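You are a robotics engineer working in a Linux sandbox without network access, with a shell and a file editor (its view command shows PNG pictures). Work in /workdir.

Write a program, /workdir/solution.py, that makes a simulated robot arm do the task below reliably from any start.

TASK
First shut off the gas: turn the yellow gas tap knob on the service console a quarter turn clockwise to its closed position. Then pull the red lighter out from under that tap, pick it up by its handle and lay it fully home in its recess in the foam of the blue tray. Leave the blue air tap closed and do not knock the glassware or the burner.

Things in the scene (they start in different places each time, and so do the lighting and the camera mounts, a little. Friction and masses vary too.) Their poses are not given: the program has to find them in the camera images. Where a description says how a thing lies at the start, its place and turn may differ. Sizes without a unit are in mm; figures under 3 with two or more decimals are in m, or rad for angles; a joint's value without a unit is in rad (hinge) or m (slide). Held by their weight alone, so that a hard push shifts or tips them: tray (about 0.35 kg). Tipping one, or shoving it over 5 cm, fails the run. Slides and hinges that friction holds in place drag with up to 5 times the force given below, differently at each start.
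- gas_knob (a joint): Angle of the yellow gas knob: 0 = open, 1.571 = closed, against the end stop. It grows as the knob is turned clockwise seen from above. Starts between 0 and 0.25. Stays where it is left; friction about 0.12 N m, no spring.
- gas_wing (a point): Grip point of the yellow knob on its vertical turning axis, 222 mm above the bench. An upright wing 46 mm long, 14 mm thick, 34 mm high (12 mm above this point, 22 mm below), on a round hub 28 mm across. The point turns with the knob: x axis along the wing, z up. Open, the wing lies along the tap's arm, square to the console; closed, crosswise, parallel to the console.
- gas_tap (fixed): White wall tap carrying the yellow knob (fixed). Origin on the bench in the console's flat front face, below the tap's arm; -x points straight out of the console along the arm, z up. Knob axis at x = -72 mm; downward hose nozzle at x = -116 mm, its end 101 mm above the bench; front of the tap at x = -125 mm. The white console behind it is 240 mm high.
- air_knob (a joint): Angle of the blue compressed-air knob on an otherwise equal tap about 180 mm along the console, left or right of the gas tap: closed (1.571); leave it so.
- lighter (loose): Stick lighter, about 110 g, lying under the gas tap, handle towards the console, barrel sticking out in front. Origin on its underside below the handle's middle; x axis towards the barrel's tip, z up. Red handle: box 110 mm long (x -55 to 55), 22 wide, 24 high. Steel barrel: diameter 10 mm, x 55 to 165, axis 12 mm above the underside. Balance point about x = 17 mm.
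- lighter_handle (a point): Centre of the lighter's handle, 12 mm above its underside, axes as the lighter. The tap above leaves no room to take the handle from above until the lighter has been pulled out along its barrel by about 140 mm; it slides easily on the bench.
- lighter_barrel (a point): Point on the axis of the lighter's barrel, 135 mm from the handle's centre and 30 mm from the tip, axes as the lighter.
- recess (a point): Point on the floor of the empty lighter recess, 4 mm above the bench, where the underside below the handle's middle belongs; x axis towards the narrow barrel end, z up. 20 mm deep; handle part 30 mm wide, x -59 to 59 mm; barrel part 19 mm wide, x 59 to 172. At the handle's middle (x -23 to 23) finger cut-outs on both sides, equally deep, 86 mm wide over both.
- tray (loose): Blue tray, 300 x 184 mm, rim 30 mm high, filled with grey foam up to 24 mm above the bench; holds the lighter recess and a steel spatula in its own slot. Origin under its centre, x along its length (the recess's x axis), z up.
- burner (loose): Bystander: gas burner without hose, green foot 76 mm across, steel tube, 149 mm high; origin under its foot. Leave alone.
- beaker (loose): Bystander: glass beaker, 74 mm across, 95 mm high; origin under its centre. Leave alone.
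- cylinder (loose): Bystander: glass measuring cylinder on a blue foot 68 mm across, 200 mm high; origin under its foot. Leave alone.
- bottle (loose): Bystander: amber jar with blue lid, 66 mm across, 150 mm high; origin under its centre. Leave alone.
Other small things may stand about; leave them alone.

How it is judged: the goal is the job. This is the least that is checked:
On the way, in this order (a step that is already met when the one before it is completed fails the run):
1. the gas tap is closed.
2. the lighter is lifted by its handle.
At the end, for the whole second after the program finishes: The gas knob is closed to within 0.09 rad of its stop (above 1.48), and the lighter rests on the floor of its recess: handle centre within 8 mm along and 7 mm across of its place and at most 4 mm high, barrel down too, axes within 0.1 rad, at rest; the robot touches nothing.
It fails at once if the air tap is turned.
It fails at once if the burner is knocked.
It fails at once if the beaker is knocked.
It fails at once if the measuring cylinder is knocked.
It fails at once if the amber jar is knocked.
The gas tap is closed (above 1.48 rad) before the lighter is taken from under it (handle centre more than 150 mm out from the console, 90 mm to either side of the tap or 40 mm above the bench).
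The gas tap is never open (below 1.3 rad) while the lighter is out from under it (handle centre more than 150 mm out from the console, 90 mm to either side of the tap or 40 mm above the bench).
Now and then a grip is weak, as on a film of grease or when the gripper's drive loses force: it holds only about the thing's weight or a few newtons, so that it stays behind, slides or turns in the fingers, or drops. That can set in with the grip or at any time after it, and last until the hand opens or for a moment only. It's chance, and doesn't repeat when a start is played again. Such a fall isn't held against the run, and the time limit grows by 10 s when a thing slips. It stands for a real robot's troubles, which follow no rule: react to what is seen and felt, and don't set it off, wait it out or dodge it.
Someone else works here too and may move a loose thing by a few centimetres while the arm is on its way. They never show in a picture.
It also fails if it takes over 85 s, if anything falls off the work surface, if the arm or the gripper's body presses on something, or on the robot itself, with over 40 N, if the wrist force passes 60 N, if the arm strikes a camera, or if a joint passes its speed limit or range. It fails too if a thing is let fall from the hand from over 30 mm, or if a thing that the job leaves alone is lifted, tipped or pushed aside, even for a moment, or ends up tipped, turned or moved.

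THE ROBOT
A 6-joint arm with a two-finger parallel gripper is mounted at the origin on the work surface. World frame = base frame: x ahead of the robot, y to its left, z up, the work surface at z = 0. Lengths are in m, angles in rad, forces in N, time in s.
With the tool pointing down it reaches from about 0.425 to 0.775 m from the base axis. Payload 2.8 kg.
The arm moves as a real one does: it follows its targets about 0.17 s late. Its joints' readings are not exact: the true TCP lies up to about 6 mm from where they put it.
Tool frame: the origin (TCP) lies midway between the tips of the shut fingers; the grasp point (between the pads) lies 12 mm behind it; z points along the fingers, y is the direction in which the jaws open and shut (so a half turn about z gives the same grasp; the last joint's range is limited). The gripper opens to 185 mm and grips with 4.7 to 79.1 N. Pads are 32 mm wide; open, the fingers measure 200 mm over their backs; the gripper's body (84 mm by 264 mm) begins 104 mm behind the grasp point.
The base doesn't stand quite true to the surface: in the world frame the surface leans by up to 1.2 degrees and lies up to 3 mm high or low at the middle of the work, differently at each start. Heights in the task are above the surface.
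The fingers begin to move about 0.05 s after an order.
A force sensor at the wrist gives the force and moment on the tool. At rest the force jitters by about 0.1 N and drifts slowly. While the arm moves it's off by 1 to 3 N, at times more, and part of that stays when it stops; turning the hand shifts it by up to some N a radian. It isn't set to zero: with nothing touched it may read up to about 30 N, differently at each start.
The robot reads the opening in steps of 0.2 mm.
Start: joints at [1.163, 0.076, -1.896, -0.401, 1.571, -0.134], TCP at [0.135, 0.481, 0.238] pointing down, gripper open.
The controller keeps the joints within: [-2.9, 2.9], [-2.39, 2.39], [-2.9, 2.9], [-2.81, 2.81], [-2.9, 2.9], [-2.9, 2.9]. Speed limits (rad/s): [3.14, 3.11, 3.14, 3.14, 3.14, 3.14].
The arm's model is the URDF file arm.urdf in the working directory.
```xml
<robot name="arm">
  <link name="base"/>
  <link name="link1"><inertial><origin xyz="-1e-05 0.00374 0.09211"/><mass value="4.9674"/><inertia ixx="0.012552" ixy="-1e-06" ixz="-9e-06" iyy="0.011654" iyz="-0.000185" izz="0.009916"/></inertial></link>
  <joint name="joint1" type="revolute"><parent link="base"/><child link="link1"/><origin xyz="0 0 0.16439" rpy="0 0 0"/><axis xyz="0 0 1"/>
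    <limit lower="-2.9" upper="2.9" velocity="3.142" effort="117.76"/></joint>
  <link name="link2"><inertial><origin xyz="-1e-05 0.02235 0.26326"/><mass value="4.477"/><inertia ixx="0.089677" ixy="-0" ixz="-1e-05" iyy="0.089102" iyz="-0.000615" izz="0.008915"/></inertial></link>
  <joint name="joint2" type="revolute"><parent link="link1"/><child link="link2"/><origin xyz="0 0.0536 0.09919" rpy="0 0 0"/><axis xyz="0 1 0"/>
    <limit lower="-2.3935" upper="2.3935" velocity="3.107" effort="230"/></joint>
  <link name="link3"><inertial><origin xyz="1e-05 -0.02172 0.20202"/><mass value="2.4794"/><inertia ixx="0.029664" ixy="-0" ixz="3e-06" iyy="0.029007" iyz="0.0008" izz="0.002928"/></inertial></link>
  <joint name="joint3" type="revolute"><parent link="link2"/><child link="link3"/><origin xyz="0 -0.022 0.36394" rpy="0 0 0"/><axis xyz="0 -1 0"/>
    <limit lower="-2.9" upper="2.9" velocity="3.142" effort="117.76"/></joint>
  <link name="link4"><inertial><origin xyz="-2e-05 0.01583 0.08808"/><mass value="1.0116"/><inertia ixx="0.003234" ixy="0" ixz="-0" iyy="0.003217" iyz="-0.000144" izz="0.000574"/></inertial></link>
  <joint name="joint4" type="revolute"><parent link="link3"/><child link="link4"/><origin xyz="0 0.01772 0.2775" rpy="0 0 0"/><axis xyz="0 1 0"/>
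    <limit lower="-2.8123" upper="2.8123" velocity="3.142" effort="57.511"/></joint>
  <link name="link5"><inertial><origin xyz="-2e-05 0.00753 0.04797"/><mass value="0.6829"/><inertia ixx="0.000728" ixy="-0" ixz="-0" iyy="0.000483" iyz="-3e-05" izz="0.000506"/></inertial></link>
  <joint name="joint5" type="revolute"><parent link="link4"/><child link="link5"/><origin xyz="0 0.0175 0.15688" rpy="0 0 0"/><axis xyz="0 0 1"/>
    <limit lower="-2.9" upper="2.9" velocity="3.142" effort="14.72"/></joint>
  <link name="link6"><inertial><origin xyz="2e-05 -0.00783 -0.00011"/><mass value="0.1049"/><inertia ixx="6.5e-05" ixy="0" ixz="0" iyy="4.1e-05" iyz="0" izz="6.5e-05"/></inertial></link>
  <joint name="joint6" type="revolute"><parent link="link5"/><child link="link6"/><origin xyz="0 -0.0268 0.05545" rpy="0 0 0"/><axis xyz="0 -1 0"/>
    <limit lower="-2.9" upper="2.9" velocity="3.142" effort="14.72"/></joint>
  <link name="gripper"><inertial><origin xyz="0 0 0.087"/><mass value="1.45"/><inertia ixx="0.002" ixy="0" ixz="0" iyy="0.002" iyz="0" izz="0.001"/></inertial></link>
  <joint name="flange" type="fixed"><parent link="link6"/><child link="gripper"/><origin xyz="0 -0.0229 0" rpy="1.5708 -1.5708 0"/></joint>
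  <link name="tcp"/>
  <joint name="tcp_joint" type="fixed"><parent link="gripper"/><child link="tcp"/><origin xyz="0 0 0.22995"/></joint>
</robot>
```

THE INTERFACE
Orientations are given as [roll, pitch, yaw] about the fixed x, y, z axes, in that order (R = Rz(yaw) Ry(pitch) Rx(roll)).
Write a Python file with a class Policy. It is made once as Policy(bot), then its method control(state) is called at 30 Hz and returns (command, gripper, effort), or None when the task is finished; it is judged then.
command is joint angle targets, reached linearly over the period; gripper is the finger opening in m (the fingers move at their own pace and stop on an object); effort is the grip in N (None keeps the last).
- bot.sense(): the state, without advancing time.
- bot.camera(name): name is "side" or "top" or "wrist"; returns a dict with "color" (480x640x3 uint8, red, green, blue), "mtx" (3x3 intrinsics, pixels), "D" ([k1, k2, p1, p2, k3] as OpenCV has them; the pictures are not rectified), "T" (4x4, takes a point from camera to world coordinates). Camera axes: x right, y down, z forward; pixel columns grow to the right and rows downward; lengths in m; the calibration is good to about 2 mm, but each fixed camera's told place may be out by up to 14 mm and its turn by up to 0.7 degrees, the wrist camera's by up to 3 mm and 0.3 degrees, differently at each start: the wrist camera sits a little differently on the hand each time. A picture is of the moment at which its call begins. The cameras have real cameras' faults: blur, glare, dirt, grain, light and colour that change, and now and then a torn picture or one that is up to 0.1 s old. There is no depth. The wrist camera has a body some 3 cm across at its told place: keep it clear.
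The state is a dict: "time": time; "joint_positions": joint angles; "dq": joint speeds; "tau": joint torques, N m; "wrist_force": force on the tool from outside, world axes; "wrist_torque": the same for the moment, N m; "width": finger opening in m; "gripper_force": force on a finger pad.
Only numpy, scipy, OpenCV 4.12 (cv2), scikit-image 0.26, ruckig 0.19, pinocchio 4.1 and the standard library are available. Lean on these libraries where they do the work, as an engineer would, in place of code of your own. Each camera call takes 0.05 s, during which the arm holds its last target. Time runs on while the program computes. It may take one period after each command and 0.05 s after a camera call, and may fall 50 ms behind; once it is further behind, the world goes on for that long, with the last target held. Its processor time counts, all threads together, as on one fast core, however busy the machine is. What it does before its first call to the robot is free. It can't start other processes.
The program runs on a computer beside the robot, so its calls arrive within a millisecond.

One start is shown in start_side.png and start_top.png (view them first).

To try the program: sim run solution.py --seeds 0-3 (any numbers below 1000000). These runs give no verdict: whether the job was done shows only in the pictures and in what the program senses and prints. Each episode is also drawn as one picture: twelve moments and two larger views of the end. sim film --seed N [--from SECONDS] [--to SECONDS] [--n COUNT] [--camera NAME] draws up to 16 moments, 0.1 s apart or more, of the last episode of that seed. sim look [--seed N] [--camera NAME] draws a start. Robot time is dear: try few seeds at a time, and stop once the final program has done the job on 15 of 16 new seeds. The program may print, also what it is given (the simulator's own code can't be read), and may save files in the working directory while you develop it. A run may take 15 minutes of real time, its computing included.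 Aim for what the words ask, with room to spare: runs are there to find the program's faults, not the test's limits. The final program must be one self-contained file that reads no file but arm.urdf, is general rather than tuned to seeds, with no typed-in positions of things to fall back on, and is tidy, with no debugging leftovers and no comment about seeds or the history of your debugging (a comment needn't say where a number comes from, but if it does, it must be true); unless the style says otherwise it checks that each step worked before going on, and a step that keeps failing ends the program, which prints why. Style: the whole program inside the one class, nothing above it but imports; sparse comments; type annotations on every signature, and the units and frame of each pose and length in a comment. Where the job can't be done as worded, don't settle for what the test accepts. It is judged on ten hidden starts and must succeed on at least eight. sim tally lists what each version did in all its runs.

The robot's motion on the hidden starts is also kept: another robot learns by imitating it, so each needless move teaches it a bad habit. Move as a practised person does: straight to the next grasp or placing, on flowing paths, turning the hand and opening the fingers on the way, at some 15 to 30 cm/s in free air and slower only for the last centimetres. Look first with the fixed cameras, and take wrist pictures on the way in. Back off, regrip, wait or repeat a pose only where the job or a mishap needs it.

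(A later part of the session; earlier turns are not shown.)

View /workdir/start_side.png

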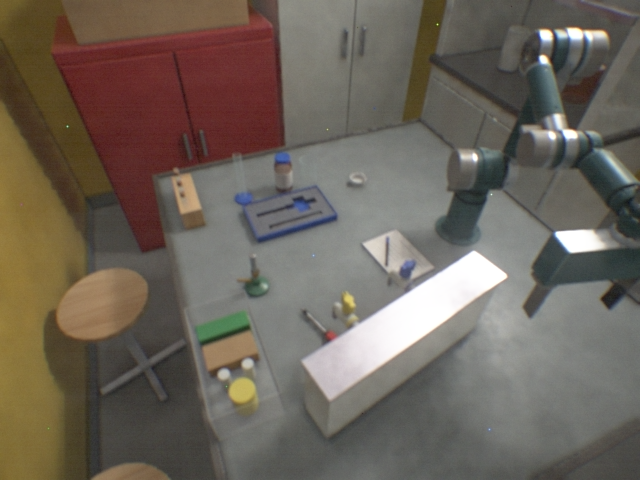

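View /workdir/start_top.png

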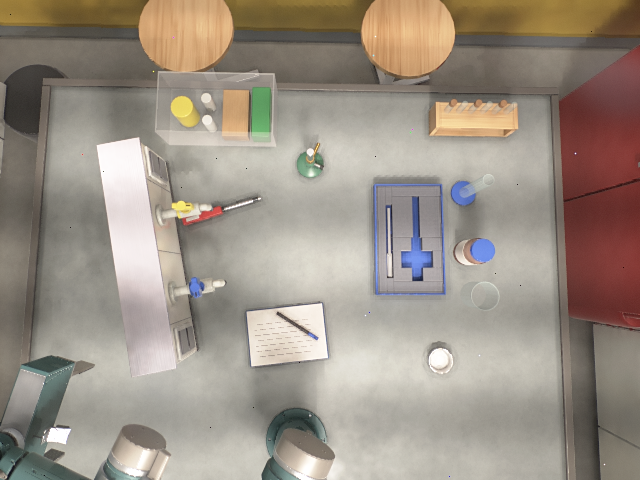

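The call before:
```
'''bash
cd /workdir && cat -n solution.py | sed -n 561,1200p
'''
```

```text
   561	        while self.time_left() > time_left:
   562	            yield
   563	
   564	    def pause(self, duration: float) -> Steps:
   565	        for _ in range(round(duration / self.PERIOD)):
   566	            yield
   567	
   568	    def travel(self, hand: np.ndarray, hover: float) -> Steps:
   569	        """Sets off in one arc for a place hover (m) above the hand, coming down only clear of the taps."""
   570	        start, above = self.goal(), hand + [0, 0, hover, 0]
   571	        if start[2] < above[2]:
   572	            self.move(self.raised(above[2]))
   573	            yield from self.until(0.3)
   574	        level = self.goal()[2]
   575	        self.move(np.append(above[:2], [level, above[3]]))
   576	        while self.time_left() > 0 and level > above[2] + 0.01:
   577	            soon = self.hand_at(self.clock + 0.1)
   578	            if self.out_from_console(soon[:2]) > self.TAP_OUT + 0.035 and self.time_left() < 0.8:
   579	                break
   580	            yield
   581	        self.move(above)
   582	        yield from self.until(0.8 if level > above[2] + 0.01 else 0.45)
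   583	
   584	    def home_in(self, watch: Callable[[View], None], track: Track, aim: Callable[[], np.ndarray],
   585	                hover: float, blind: float, proceed: Callable[[], bool] | None = None) -> Steps:
   586	        """Steers by wrist pictures from hover down to blind (m above the aim) and on to the aim.
   587	
   588	        Tells whether the thing was seen well enough to go down."""
   589	        height, idle = hover, 0
   590	        while proceed is None or proceed():
   591	            if height == 0 and self.hand_now()[2] - aim()[2] < blind:
   592	                return True
   593	            idle += self.time_left() < 0
   594	            if idle > 10:
   595	                return False
   596	            watch((yield from self.look()))
   597	            if proceed is not None and not proceed():
   598	                break
   599	            if track.rival is None:
   600	                self.move(aim() + [0, 0, height, 0], speed=0.15)
   601	                settling = np.abs(self.hand_at(self.clock + 0.3) - self.goal())
   602	                if height and track.agreed >= 2 and np.all(settling < [0.004, 0.004, 0.02, 0.04]):
   603	                    height = 0
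   604	                    self.move(aim(), speed=0.09)
   605	            elif height == 0:
   606	                self.halt()
   607	                height = max(self.goal()[2] - aim()[2], blind + 0.01)
   608	            yield from self.pause(0.1)
   609	        return False
   610	
   611	    def land(self) -> Steps:
   612	        """Lets the descent end; backs off 3 mm if the hand meets something first."""
   613	        bias = self.state["wrist_force"][2]
   614	        while self.time_left() > -0.12:
   615	            yield
   616	            if self.state["wrist_force"][2] - bias > 5:
   617	                self.rest, self.strokes = self.hand_now() + [0, 0, 0.003, 0], []
   618	                yield from self.pause(self.LAG)
   619	
   620	    def give_way(self, bias: np.ndarray) -> None:
   621	        """Drifts with the wrist force to centre the hand on the knob, gripping softer and slowing while strained."""
   622	        force = self.state["wrist_force"] - bias
   623	        strain = np.linalg.norm(force)
   624	        self.rest[:3] += 1.3e-4 * self.PERIOD * np.sign(force) * np.maximum(np.abs(force) - 3, 0)
   625	        self.effort = float(np.clip(38 - strain, 10, min(self.effort + 1.5, 25)))
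   626	        self.clock -= self.PERIOD * np.clip(strain / 20 - 1, 0, 0.7)
   627	
   628	    def await_grip(self) -> Steps:
   629	        for _ in range(30):
   630	            before = self.state["width"]
   631	            yield
   632	            if self.state["width"] < 0.035 and before - self.state["width"] < 0.0003:
   633	                return
   634	
   635	    def holds(self, thickness: float) -> bool:
   636	        return abs(self.state["width"] - thickness) < 0.004
   637	
   638	    # ---- Geometry ----
   639	
   640	    @staticmethod
   641	    def heading(yaw: Any) -> np.ndarray:
   642	        return np.stack([np.cos(yaw), np.sin(yaw)], axis=-1)
   643	
   644	    @staticmethod
   645	    def near(angle: float, reference: float, period: float = 2 * np.pi) -> float:
   646	        return reference + (angle - reference + period / 2) % period - period / 2
   647	
   648	    @staticmethod
   649	    def placed(pose: np.ndarray, points: np.ndarray) -> np.ndarray:
   650	        """Points from a thing's frame to the world, m."""
   651	        return points @ pin.rpy.rpyToMatrix(*pose[3:]).T + pose[:3]
   652	
   653	    @staticmethod
   654	    def local(pose: np.ndarray, points: np.ndarray) -> np.ndarray:
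   655	        """Points from the world to a thing's frame, m."""
   656	        return (points - pose[:3]) @ pin.rpy.rpyToMatrix(*pose[3:])
   657	
   658	    @staticmethod
   659	    def box(xs: Any, ys: Any, zs: Any) -> np.ndarray:
   660	        return np.array([(x, y, z) for x in xs for y in ys for z in zs])
   661	
   662	    @staticmethod
   663	    def project(view: View, points: np.ndarray) -> np.ndarray:
   664	        """World points (m) to pixels."""
   665	        seen = points @ view.lens[:, :3].T + view.lens[:, 3]
   666	        return seen[..., :2] / np.maximum(seen[..., 2:], 0.01)
   667	
   668	    @staticmethod
   669	    def lift(view: View, pixels: np.ndarray, z: float) -> np.ndarray:
   670	        """Pixels to world points (m) at height z."""
   671	        rays = np.column_stack([pixels, np.ones(len(pixels))]) @ np.linalg.inv(view.lens[:, :3]).T
   672	        return view.eye + rays * (z - view.eye[2]) / rays[:, 2:]
   673	
   674	    # ---- Shapes, each in its own frame, m ----
   675	
   676	    @staticmethod
   677	    def walls(corners: Any, foot: float, top: float, tone: int, step: float) -> np.ndarray:
   678	        """Edge rows along a line of xy corners that has the tone on its left."""
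   679	        rows = []
   680	        for a, b in zip(np.array(corners[:-1]), np.array(corners[1:])):
   681	            length = np.linalg.norm(b - a)
   682	            tx, ty = (b - a) / length
   683	            count = max(1, round(length / step))
   684	            rows += [(*(a + (b - a) * (i + 0.5) / count), foot, top, tx, ty, 0, ty, -tx, 0, tone) for i in range(count)]
   685	        return np.array(rows)
   686	
   687	    def probes(self, xs: Any, ys: Any, z: float, tone: int, weight: float) -> np.ndarray:
   688	        points = self.box(xs, ys, [z])
   689	        return np.column_stack([points, np.tile([tone, weight / len(points)], (len(points), 1))])
   690	
   691	    def knob_shape(self) -> Shape:
   692	        """Only the top of the wing and its round cap show a plain outline."""
   693	        circle, tone = self.heading(np.linspace(0, 2 * np.pi, 25)), self.YELLOW
   694	        wing = np.array([(1, 1), (-1, 1), (-1, -1), (1, -1)]) * [0.0225, 0.0062]
   695	        parts = [(wing, 0.0, 0.012), (0.011 * circle, 0.010, 0.013), (0.012 * circle, -0.028, -0.008)]
   696	        edges = np.vstack([self.walls(*part, tone, 0.002) for part in parts[:2]])
   697	        return self.Shape(
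   698	            edges[edges[:, 0] < 0.017],
   699	            np.vstack([self.probes([0], [0, -0.008, 0.008], 0.012, tone, 0.4),
   700	                       self.probes([-0.02, 0.02], [-0.004, 0.004], 0.012, tone, 0.6),
   701	                       self.probes([-0.02, 0.02], [-0.012, 0.012], 0.012, tone, -0.3),
   702	                       self.probes([-0.027, 0.027], [0], 0.012, tone, -0.2),
   703	                       self.probes([0], [-0.016, 0.016], 0.012, tone, -0.3),
   704	                       self.probes([-0.02, 0, 0.02], [-0.03, 0.03], 0.0, tone, -0.6)]),
   705	            [np.array([(*xy, z) for xy in corners for z in (foot, top)]) for corners, foot, top in parts])
   706	
   707	    def build_shapes(self) -> None:
   708	        red, blue, dark = self.RED, self.BLUE, self.DARK
   709	        self.lighter_shape = self.Shape(
   710	            np.vstack([self.walls([(0.053, 0.011), (-0.055, 0.011)], 0.001, 0.023, red, 0.006),
   711	                       self.walls([(-0.055, 0.008), (-0.055, -0.008)], 0.001, 0.023, red, 0.003),
   712	                       self.walls([(-0.055, -0.011), (0.053, -0.011)], 0.001, 0.023, red, 0.006),
   713	                       self.walls([(0.055, -0.005), (0.055, 0.005)], 0.019, 0.023, red, 0.0017),
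   714	                       # The ends of the black band near the barrel's tip.
   715	                       self.walls([(0.1425, 0.0025), (0.1425, -0.0025)], 0.0165, 0.0165, dark, 0.001),
   716	                       self.walls([(0.1565, -0.0025), (0.1565, 0.0025)], 0.0165, 0.0165, dark, 0.001)]),
   717	            np.vstack([self.probes([0.04, 0.047, 0.052, 0.025, 0.01], [0, -0.006, 0.006], 0.022, red, 0.7),
   718	                       self.probes([-0.051, -0.03, -0.01], [-0.009, 0.009], 0.022, red, 0.3),
   719	                       self.probes([-0.03, 0.01, 0.03, 0.05], [-0.018, 0.018], 0.012, red, -0.4),
   720	                       self.probes([-0.063, 0.059, 0.063, 0.07], [-0.004, 0.004], 0.018, red, -0.6),
   721	                       self.probes([0.145, 0.148, 0.152], [0], 0.016, dark, 0.45),
   722	                       self.probes([0.13, 0.136, 0.14], [0], 0.016, dark, -0.25),
   723	                       self.probes([0.148], [-0.014, 0.014], 0.012, dark, -0.15)]), [], bleed=1.5)
   724	
   725	        half = [(-0.059, -0.015), (-0.023, -0.015), (-0.023, -0.043), (0.023, -0.043), (0.023, -0.015),
   726	                (0.059, -0.015), (0.059, -0.0095), (0.172, -0.0095)]
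   727	        recess = half + [(x, -y) for x, y in half[::-1]] + half[:1]
   728	        square = np.array([(-1, -1), (1, -1), (1, 1), (-1, 1), (-1, -1)])
   729	        outer, inner = (self.TRAY_CENTRE + square * (self.TRAY_HALF - inset) for inset in (0.0, 0.004))
   730	        rim = self.walls((outer + inner) / 2, 0.026, 0.026, blue, 0.05)
   731	        self.tray_shape = self.Shape(
   732	            np.vstack([self.walls(recess, 0.02, 0.02, dark, 0.01), self.walls(outer, -0.004, 0.026, blue, 0.02),
   733	                       self.walls(inner[::-1], 0.02, 0.026, blue, 0.02)]),
   734	            np.vstack([self.probes([0, -0.014, 0.014], [0, -0.032, 0.032], 0.005, blue, 0.35),
   735	                       self.probes([-0.048, -0.035, 0.035, 0.05], [-0.007, 0.007], 0.005, blue, 0.2),
   736	                       self.probes([0.08, 0.11, 0.14, 0.16], [0], 0.01, blue, 0.25),
   737	                       np.column_stack([rim[:, :3], np.tile([blue, 0.3 / len(rim)], (len(rim), 1))]),
   738	                       self.probes([-0.05, -0.032, 0.032, 0.05], [-0.024, 0.024], 0.02, blue, -0.4),
   739	                       self.probes([0], [-0.052, 0.052], 0.02, blue, -0.2),
   740	                       self.probes([0.08, 0.12, 0.16], [-0.018, 0.018], 0.02, blue, -0.2),
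   741	                       self.probes([-0.069, 0.182], [0], 0.02, blue, -0.15)]), [])
   742	
   743	    # ---- Pictures ----
   744	
   745	    def look(self, camera: str = "wrist") -> Steps:
   746	        """A picture on the move; the path runs ahead and catches up around the camera's pause."""
   747	        self.owed += 0.05
   748	        yield
   749	        return self.snap(camera)
   750	
   751	    def snap(self, camera: str) -> View:
   752	        state = self.bot.sense()
   753	        return self.develop(camera, self.bot.camera(camera), state)
   754	
   755	    def develop(self, camera: str, picture: dict[str, Any], state: dict[str, Any]) -> View:
   756	        if camera not in self.maps:
   757	            self.maps[camera] = cv2.initUndistortRectifyMap(
   758	                picture["mtx"], np.array(picture["D"], float), None, picture["mtx"], (640, 480), cv2.CV_16SC2)
   759	        image = cv2.remap(picture["color"], *self.maps[camera], cv2.INTER_LINEAR, borderMode=cv2.BORDER_REPLICATE)
   760	        sample = image[20:340:8, 40:600:8].reshape(-1, 3) + 1.0
   761	        gains = np.median(sample.mean(1, keepdims=True) / sample, axis=0)
   762	        r, g, b = (cv2.GaussianBlur(plane.astype(np.float32), (5, 5), 0.8) * float(gain)
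   763	                   for plane, gain in zip(cv2.split(image), gains))
   764	        value = cv2.max(cv2.max(r, g), b)
   765	        light = cv2.resize(cv2.GaussianBlur(cv2.resize(value, (80, 60), interpolation=cv2.INTER_AREA), (0, 0), 2),
   766	                           (640, 480)) + 5
   767	        # The knob often lies half in the gripper's shadow, so yellow is taken against each pixel's own brightness.
   768	        tones = np.stack([(r - 1.5 * g + 0.5 * b) / light, (cv2.min(r, g) - b) / (value + 8),
   769	                          (b - cv2.max(r, g)) / light, 2 * (g - cv2.max(r, b)) / light, 0.5 - 0.5 * r / light])
   770	
   771	        tool, frame = self.tool_frame(state["joint_positions"]), np.array(picture["T"])
   772	        if camera == "wrist":
   773	            if self.mount is None:
   774	                self.mount = np.linalg.inv(frame) @ tool
   775	            tool = frame @ self.mount
   776	        frame[:3, 3] += tool[:3, :3] @ self.mount_error if camera == "wrist" else self.top_error
   777	        view = self.View(tones, np.ones((480, 640), np.uint8), picture["mtx"] @ np.linalg.inv(frame)[:3], frame[:3, 3],
   778	                         tool, self.jacobian(state["joint_positions"]) @ state["dq"])
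   779	        if camera == "wrist":
   780	            for part in self.hand_parts(state["width"]):
   781	                self.paint(view, view.clear, part @ tool[:3, :3].T + tool[:3, 3], 0)
   782	        for part in self.screens:
   783	            self.paint(view, view.clear, part, 0)
   784	        return view
   785	
   786	    def hand_parts(self, width: float) -> list[np.ndarray]:
   787	        """Corners of the gripper's body, fingers and finger slides, tool frame, m."""
   788	        parts = [self.box((-0.1, 0.016), (-0.2, 0.2), [-0.116])]
   789	        for side in (-1, 1):
   790	            pad, slide = side * width / 2, side * (width / 2 + 0.05)
   791	            parts += [np.vstack([self.box((-0.016, 0.016), (pad, pad + side * 0.0075), [0.0]),
   792	                                 self.box((-0.016, 0.016), (pad, pad + side * 0.014), [-0.11])]),
   793	                      self.box((0.0, 0.025), (pad, slide), [-0.116])]
   794	        return parts
   795	
   796	    def paint(self, view: View, mask: np.ndarray, corners: np.ndarray, value: int) -> None:
   797	        """Fills the outline of a convex solid (corners in the world, m)."""
   798	        if np.all(corners @ view.lens[2, :3] + view.lens[2, 3] > 0.01):
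   799	            cv2.fillConvexPoly(mask, cv2.convexHull(np.rint(self.project(view, corners)).astype(np.int32)), value)
   800	
   801	    @staticmethod
   802	    def sample(image: np.ndarray, pixels: np.ndarray) -> np.ndarray:
< truncated lines 243-314 >
...iew, shape: Shape, guess: np.ndarray, leeway: Any) -> tuple[np.ndarray, np.ndarray] | None:
   875	        """Pose and covariance that lay the shape on the picture's edges; leeway is the guess's spread."""
   876	        # The unknowns are the pose and, for each tone, how many pixels blur pushes its edges out.
   877	        def misfit(x: np.ndarray) -> np.ndarray:
   878	            gaps = np.sum((self.project(view, self.placed(x[:6], points)) - pixels) * normals, axis=1)
   879	            return np.append(weights * (gaps + x[6 + tones]), (x - prior) / spread)
   880	
   881	        def slopes(x: np.ndarray) -> np.ndarray:
   882	            world = self.placed(x[:6], points)
   883	            planes = np.column_stack([normals, -np.sum(normals * self.project(view, world), axis=1)]) @ view.lens[:, :3]
   884	            push = planes / (world @ view.lens[2, :3] + view.lens[2, 3])[:, None]
   885	            twist = np.cross(world - x[:3], push) @ pin.rpy.computeRpyJacobian(x[3:6], pin.WORLD)
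   886	            return np.vstack([np.hstack([push, twist, np.eye(5)[tones]]) * weights[:, None], np.diag(1 / spread)])
   887	
   888	        x = prior = np.append(guess, np.zeros(5))
   889	        spread = np.append(leeway, np.full(5, shape.bleed))
   890	        for span in (7, 5, 4, 4):
   891	            points, normals, pixels, tones, visible = self.trace(view, shape, x[:6], span)
   892	            if len(points) < 12:
   893	                return None
   894	            weights = np.ones(len(points))
   895	            # Neighbouring edge errors go together, so many edges count as few.
   896	            weights = 2 * min(1.0, np.sqrt(20 / len(points))) / np.hypot(1, misfit(x)[:len(points)] / (0.25 * span))
   897	            result = least_squares(misfit, x, slopes, x_scale=spread, method="lm", max_nfev=3)
   898	            x = result.x
   899	        if np.count_nonzero(np.abs(result.fun[:len(points)] / weights) < 1.5) < 0.5 * visible:
   900	            return None
   901	        return x[:6], np.linalg.inv(result.jac.T @ result.jac)[:6, :6]
   902	
   903	    def locate(self, view: View, shape: Shape, guess: np.ndarray, reach: float, swing: float,
   904	               leeway: Any = (0.02, 0.02, 0.012, 0.015, 0.015, 0.3)) -> tuple[np.ndarray, np.ndarray] | None:
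   905	        rough, score = self.sweep(view, shape.probes, guess, reach, swing)
   906	        found = self.fit(view, shape, rough, np.array(leeway)) if score > 0.25 else None
   907	        return found if found is not None and found[1][0, 0] + found[1][1, 1] < 0.003**2 else None
   908	
   909	    def update(self, track: Track, view: View) -> None:
   910	        """Blends a picture into a track. One that disagrees is believed only if the next bears it out."""
   911	        if track.loose:
   912	            found = self.locate(view, track.shape, track.pose, 0.06, 0.45)
   913	        else:
   914	            found = self.locate(view, track.shape, track.pose, 0.003 if track.agreed >= 2 else 0.045, 0.15,
   915	                                (0.02, 0.02, 0.0005, 0.01, 0.01, 0.2))
   916	        if found is None:
   917	            return
   918	        pose, cov = found
   919	        ray = np.append(pose[:3] - view.eye, np.zeros(3))
   920	        # Size tells distance well only from overhead, and not at all for the small knob.
   921	        ranging = 0.003 + 0.05 * np.sum(ray[:2]**2) / ray[2]**2 if track.loose else 0.2
   922	        askew = 0.002 * np.linalg.norm(ray)
   923	        cov = cov + ranging**2 * np.outer(ray, ray) + np.diag([askew, askew, askew, 0.01, 0.01, 0.006])**2
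   924	        # A picture that only fits as an old one counts as an old one.
   925	        drift = np.append(view.twist[:3] + np.cross(view.twist[3:], pose[:3] - view.tool[:3, 3]), view.twist[3:])
   926	        fresh, stale = (cov + age**2 * np.outer(drift, drift) for age in (0.012, 0.07))
   927	        track.cov = track.cov + np.diag([0.0004, 0.0004, 0.0003, 0, 0, 0.004])**2
   928	        as_fresh, as_stale = (self.distance((track.pose, track.cov), (pose, c)) for c in (fresh, stale))
   929	        cov = stale if as_fresh - as_stale > 4 else fresh
   930	        if as_stale > 25:
   931	            if not track.loose and track.agreed >= 2:
   932	                return
   933	            rival, track.rival = track.rival, (pose, cov)
   934	            if rival is None or self.distance(rival, (pose, cov)) > 25:
   935	                return
   936	            self.doubt(track)
   937	            self.blend(track, *rival)
   938	        self.blend(track, pose, cov)
   939	
   940	    @staticmethod
   941	    def distance(a: tuple[np.ndarray, np.ndarray], b: tuple[np.ndarray, np.ndarray]) -> float:
   942	        """Squared Mahalanobis distance between two poses with covariances."""
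   943	        return float((a[0] - b[0]) @ np.linalg.solve(a[1] + b[1], a[0] - b[0]))
   944	
   945	    @staticmethod
   946	    def blend(track: Track, pose: np.ndarray, cov: np.ndarray) -> None:
   947	        gain = track.cov @ np.linalg.inv(track.cov + cov)
   948	        track.pose = track.pose + gain @ (pose - track.pose)
   949	        track.cov = track.cov - gain @ track.cov
   950	        track.agreed, track.rival = track.agreed + 1, None
   951	
   952	    @staticmethod
   953	    def doubt(track: Track) -> None:
   954	        """Forgets how well place and turn were known: the thing may have moved."""
   955	        track.cov = track.cov + np.diag([0.03, 0.03, 0, 0, 0, 0.3])**2
   956	        track.agreed, track.rival = 0, None
   957	
   958	    def new_track(self, shape: Shape, pose: Any) -> Track:
   959	        return self.Track(shape, np.array(pose, float), np.diag([0.03, 0.03, 0.005, 0.01, 0.01, 0.3])**2)
   960	
   961	    def blobs(self, view: View, tone: int, z: float, areas: tuple[float, float]) -> np.ndarray:
   962	        """World centres (m) of coloured patches at height z whose area (m^2) is in a range."""
   963	        _, _, stats, centres = cv2.connectedComponentsWithStats((view.tones[tone] > 0.14).astype(np.uint8))
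   964	        corner, right, below = self.lift(view, np.array([(320, 240), (321, 240), (320, 241)]), z)
   965	        area = stats[:, cv2.CC_STAT_AREA] * np.linalg.norm(np.cross(right - corner, below - corner))
   966	        return self.lift(view, centres[(area > areas[0]) & (area < areas[1])], z)
   967	
   968	    def find_taps(self, view: View) -> bool:
   969	        """The yellow and the blue knob stand 180 mm apart, with the red handle under the yellow one."""
   970	        yellows, blues = (self.blobs(view, tone, self.WING_HEIGHT, (3e-4, 2.5e-3)) for tone in (self.YELLOW, self.BLUE))
   971	        reds = self.blobs(view, self.RED, 0.02, (2e-4, 4e-3))
   972	        pairs = [(abs(np.linalg.norm(gas - air) - 0.18) + 0.3 * np.linalg.norm((red - gas)[:2]), *gas, *air)
   973	                 for gas in yellows for air in blues for red in reds]
   974	        if not pairs or min(pairs)[0] > 0.06:
   975	            return False
   976	        self.gas = self.new_track(self.knob_shape(), min(pairs)[1:4] + (0, 0, 0))
   977	        self.gas.loose = False
   978	        self.to_air = np.array(min(pairs)[4:6]) - self.gas.pose[:2]  # from gas knob to air knob, world, m
   979	        return True
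   980	
   981	    def find_tray(self, view: View) -> bool:
   982	        found = [self.sweep(view, self.tray_shape.probes, np.append(centre, [0, 0, 0]), 0.05, np.pi, 0.005)
   983	                 for centre in self.blobs(view, self.BLUE, self.FLOOR_HEIGHT, (2.5e-3, 0.03))]
   984	        found = [(score, *pose) for pose, score in found if score > 0.35]
   985	        if not found:
   986	            return False
   987	        self.tray = self.new_track(self.tray_shape, max(found)[1:])
   988	        self.refit_tray(view)
   989	        return True
   990	
   991	    def refit_tray(self, view: View) -> None:
   992	        found = self.locate(view, self.tray_shape, self.tray.pose, 0.06, 0.4, (0.01, 0.01, 1e-4, 1e-3, 1e-3, 0.1))
   993	        if found is not None:
   994	            self.tray.pose = found[0]
   995	            self.doubt(self.tray)
   996	
   997	    def find_lighter_at_tap(self, view: View) -> bool:
   998	        to_tray = self.tray.pose[:2] - self.gas.pose[:2]
   999	        # Direction straight out of the console, which faces the work, rad.
  1000	        self.facing = self.near(np.arctan2(self.to_air[0], -self.to_air[1]), np.arctan2(to_tray[1], to_tray[0]), np.pi)
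  1001	        self.gas.pose[5] = self.facing + np.pi - 0.12
  1002	        self.gas.cov[5, 5] = 0.1**2
  1003	        guess = np.append(self.gas.pose[:2], [0, 0, 0, self.facing])
  1004	        pose, score = self.sweep(view, self.lighter_shape.probes, guess, 0.06, 0.5)
  1005	        self.lighter = self.new_track(self.lighter_shape, pose)
  1006	        return score > 0.2
  1007	
  1008	    def find_burner(self, view: View) -> None:
  1009	        """The burner's foot is the round green patch 76 mm across."""
  1010	        for level in (0.16, 0.1, 0.06):
  1011	            green = cv2.GaussianBlur(view.tones[self.GREEN], (0, 0), 1.2) > level
  1012	            green = cv2.morphologyEx(green.astype(np.uint8), cv2.MORPH_CLOSE, np.ones((5, 5), np.uint8))
  1013	            feet = []
  1014	            for outline in cv2.findContours(green, cv2.RETR_EXTERNAL, cv2.CHAIN_APPROX_SIMPLE)[0]:
  1015	                hull = self.lift(view, cv2.convexHull(outline)[:, 0], 0.005)[:, :2].astype(np.float32)
  1016	                centre, radius = cv2.minEnclosingCircle(hull)
  1017	                filled = cv2.contourArea(hull) / (np.pi * radius**2 + 1e-9)
  1018	                if 0.03 < radius < 0.046 and filled > 0.65:
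  1019	                    feet.append((filled, *centre))
  1020	            if feet:
  1021	                self.burner = np.array(max(feet)[1:]) - self.top_error[:2]
  1022	                return
  1023	
  1024	    def map_clutter(self, view: View) -> None:
  1025	        """Distance (m) to the nearest thin dark line on the bench: the outlines of things, not shadows."""
  1026	        to_world = np.array([[self.MAP_CELL, 0, self.MAP_ORIGIN[0]], [0, self.MAP_CELL, self.MAP_ORIGIN[1]],
  1027	                             [0, 0, 0.005], [0, 0, 1]])
  1028	        dark = cv2.warpPerspective(view.tones[self.DARK] + 0.5 * view.tones[self.BLUE], view.lens @ to_world, (self.MAP_SIZE,) * 2,
  1029	                                   flags=cv2.INTER_LINEAR | cv2.WARP_INVERSE_MAP)
  1030	        lines = cv2.morphologyEx(dark, cv2.MORPH_TOPHAT, np.ones((5, 5), np.uint8)) > 0.045
  1031	        cells = self.MAP_ORIGIN + self.MAP_CELL * np.indices(lines.shape)[::-1].reshape(2, -1).T
  1032	        known = self.out_from_console(cells) < self.TAP_OUT + 0.02
  1033	        for pose, centre, half in ((self.lighter.pose, [0.055, 0, 0], (0.11, 0.011)),
  1034	                                   (self.tray.pose, [*self.TRAY_CENTRE, 0], self.TRAY_HALF)):
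  1035	            known |= self.box_distance(np.append(self.placed(pose, np.array(centre))[:2], pose[5]), cells, half) < 0.03
  1036	        _, labels, stats, _ = cv2.connectedComponentsWithStats((lines & ~known.reshape(lines.shape)).astype(np.uint8))
  1037	        free = (labels == 0) | (stats[labels, cv2.CC_STAT_AREA] < 25)
  1038	        for label in np.flatnonzero((stats[:, cv2.CC_STAT_AREA] >= 25) & (stats[:, 2:4].max(1) < 0.3 / self.MAP_CELL)):
  1039	            free &= cv2.fillConvexPoly(np.ones(free.shape, np.uint8), cv2.convexHull(
  1040	                np.argwhere(labels == label)[:, ::-1].astype(np.int32)), 0) > 0
  1041	        self.clutter = cv2.distanceTransform(free.astype(np.uint8), cv2.DIST_L2, 3) * self.MAP_CELL
  1042	
  1043	    def review_bench(self, view: View) -> None:
  1044	        """Someone may have moved the tray or the burner since the first look."""
  1045	        self.refit_tray(view)
  1046	        self.find_burner(view)
  1047	
  1048	    def calibrate_wrist(self, view: View) -> None:
  1049	        """Finds where the wrist camera really sits from the edges of the open finger pads."""
  1050	        rows = []
  1051	        for y in np.array([-0.5, 0.5]) * self.state["width"]:
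  1052	            rows += [(x, y, -0.0008, -0.0008, 1, 0, 0, 0, 0, 1, self.DARK) for x in np.linspace(-0.011, 0.009, 12)]
  1053	            rows += [(-0.0158, y, z, z, 0, 0, 1, -1, 0, 0, self.DARK) for z in np.linspace(-0.05, -0.008, 12)]
  1054	        view.clear[:] = 1
  1055	        told = np.append(view.tool[:3, 3], pin.rpy.matrixToRpy(view.tool[:3, :3]))
  1056	        found = self.fit(view, self.Shape(np.array(rows), np.empty(0), []), told, np.array([0.002] * 3 + [1e-4] * 3))
  1057	        if found is not None:
  1058	            self.mount_error = np.clip(-self.local(told, found[0][:3]), -0.004, 0.004)
  1059	
  1060	    def watch_knob(self, view: View) -> None:
  1061	        self.update(self.gas, view)
  1062	
  1063	    def watch_lighter(self, view: View) -> None:
  1064	        self.update(self.lighter, view)
  1065	
  1066	    def watch_tray(self, view: View) -> None:
  1067	        self.watch_load(view)
  1068	        self.hide_lighter(self.from_hand(view), self.load)
  1069	        self.update(self.tray, view)
  1070	
  1071	    def hide_lighter(self, view: View, pose: np.ndarray) -> None:
  1072	        for part in (self.box((-0.055, 0.055), (-0.012, 0.012), (0, 0.024)),
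  1073	                     self.box((0.055, 0.167), (-0.006, 0.006), (0.007, 0.017))):
  1074	            self.paint(view, view.clear, self.placed(pose, part), 0)
  1075	
  1076	    def from_hand(self, view: View) -> View:
  1077	        """The same picture in the hand's frame: origin at the TCP, x towards the camera, z up, m."""
  1078	        frame = view.tool @ np.diag([1.0, -1.0, -1.0, 1.0])
  1079	        return replace(view, lens=view.lens @ frame, eye=(view.eye - frame[:3, 3]) @ frame[:3, :3])
  1080	
  1081	    def watch_load(self, view: View) -> None:
  1082	        """Measures how the lighter sits in the fingers, and counts pictures in a row that show a slip."""
  1083	        view, probes = self.from_hand(view), self.lighter_shape.probes
  1084	        pivot = np.array([[0.0, 0.0, 0.016, self.RED, 0.0]])
  1085	        spots = pivot[:, :3] + self.box(np.arange(-0.03, 0.031, 0.001), [0], [self.load[2]])
  1086	        turns = Rotation.from_euler("y", np.arange(-0.3, 0.6, 0.02)[:, None]).as_matrix()
  1087	        rough, _ = self.match(view, np.vstack([pivot, probes]), spots, turns)
  1088	        found = self.fit(view, self.lighter_shape, rough, np.array([0.01, 0.001, 0.001, 0.005, 0.1, 0.01]))
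  1089	        if found is None or abs(found[0][0] + self.HANDLE_X) > 0.006 or not -0.25 < found[0][4] < 0.15:
  1090	            self.slips += 1
  1091	        else:
  1092	            self.slips = 0
  1093	            self.load[:2] += 0.5 * (found[0][:2] - self.load[:2])
```

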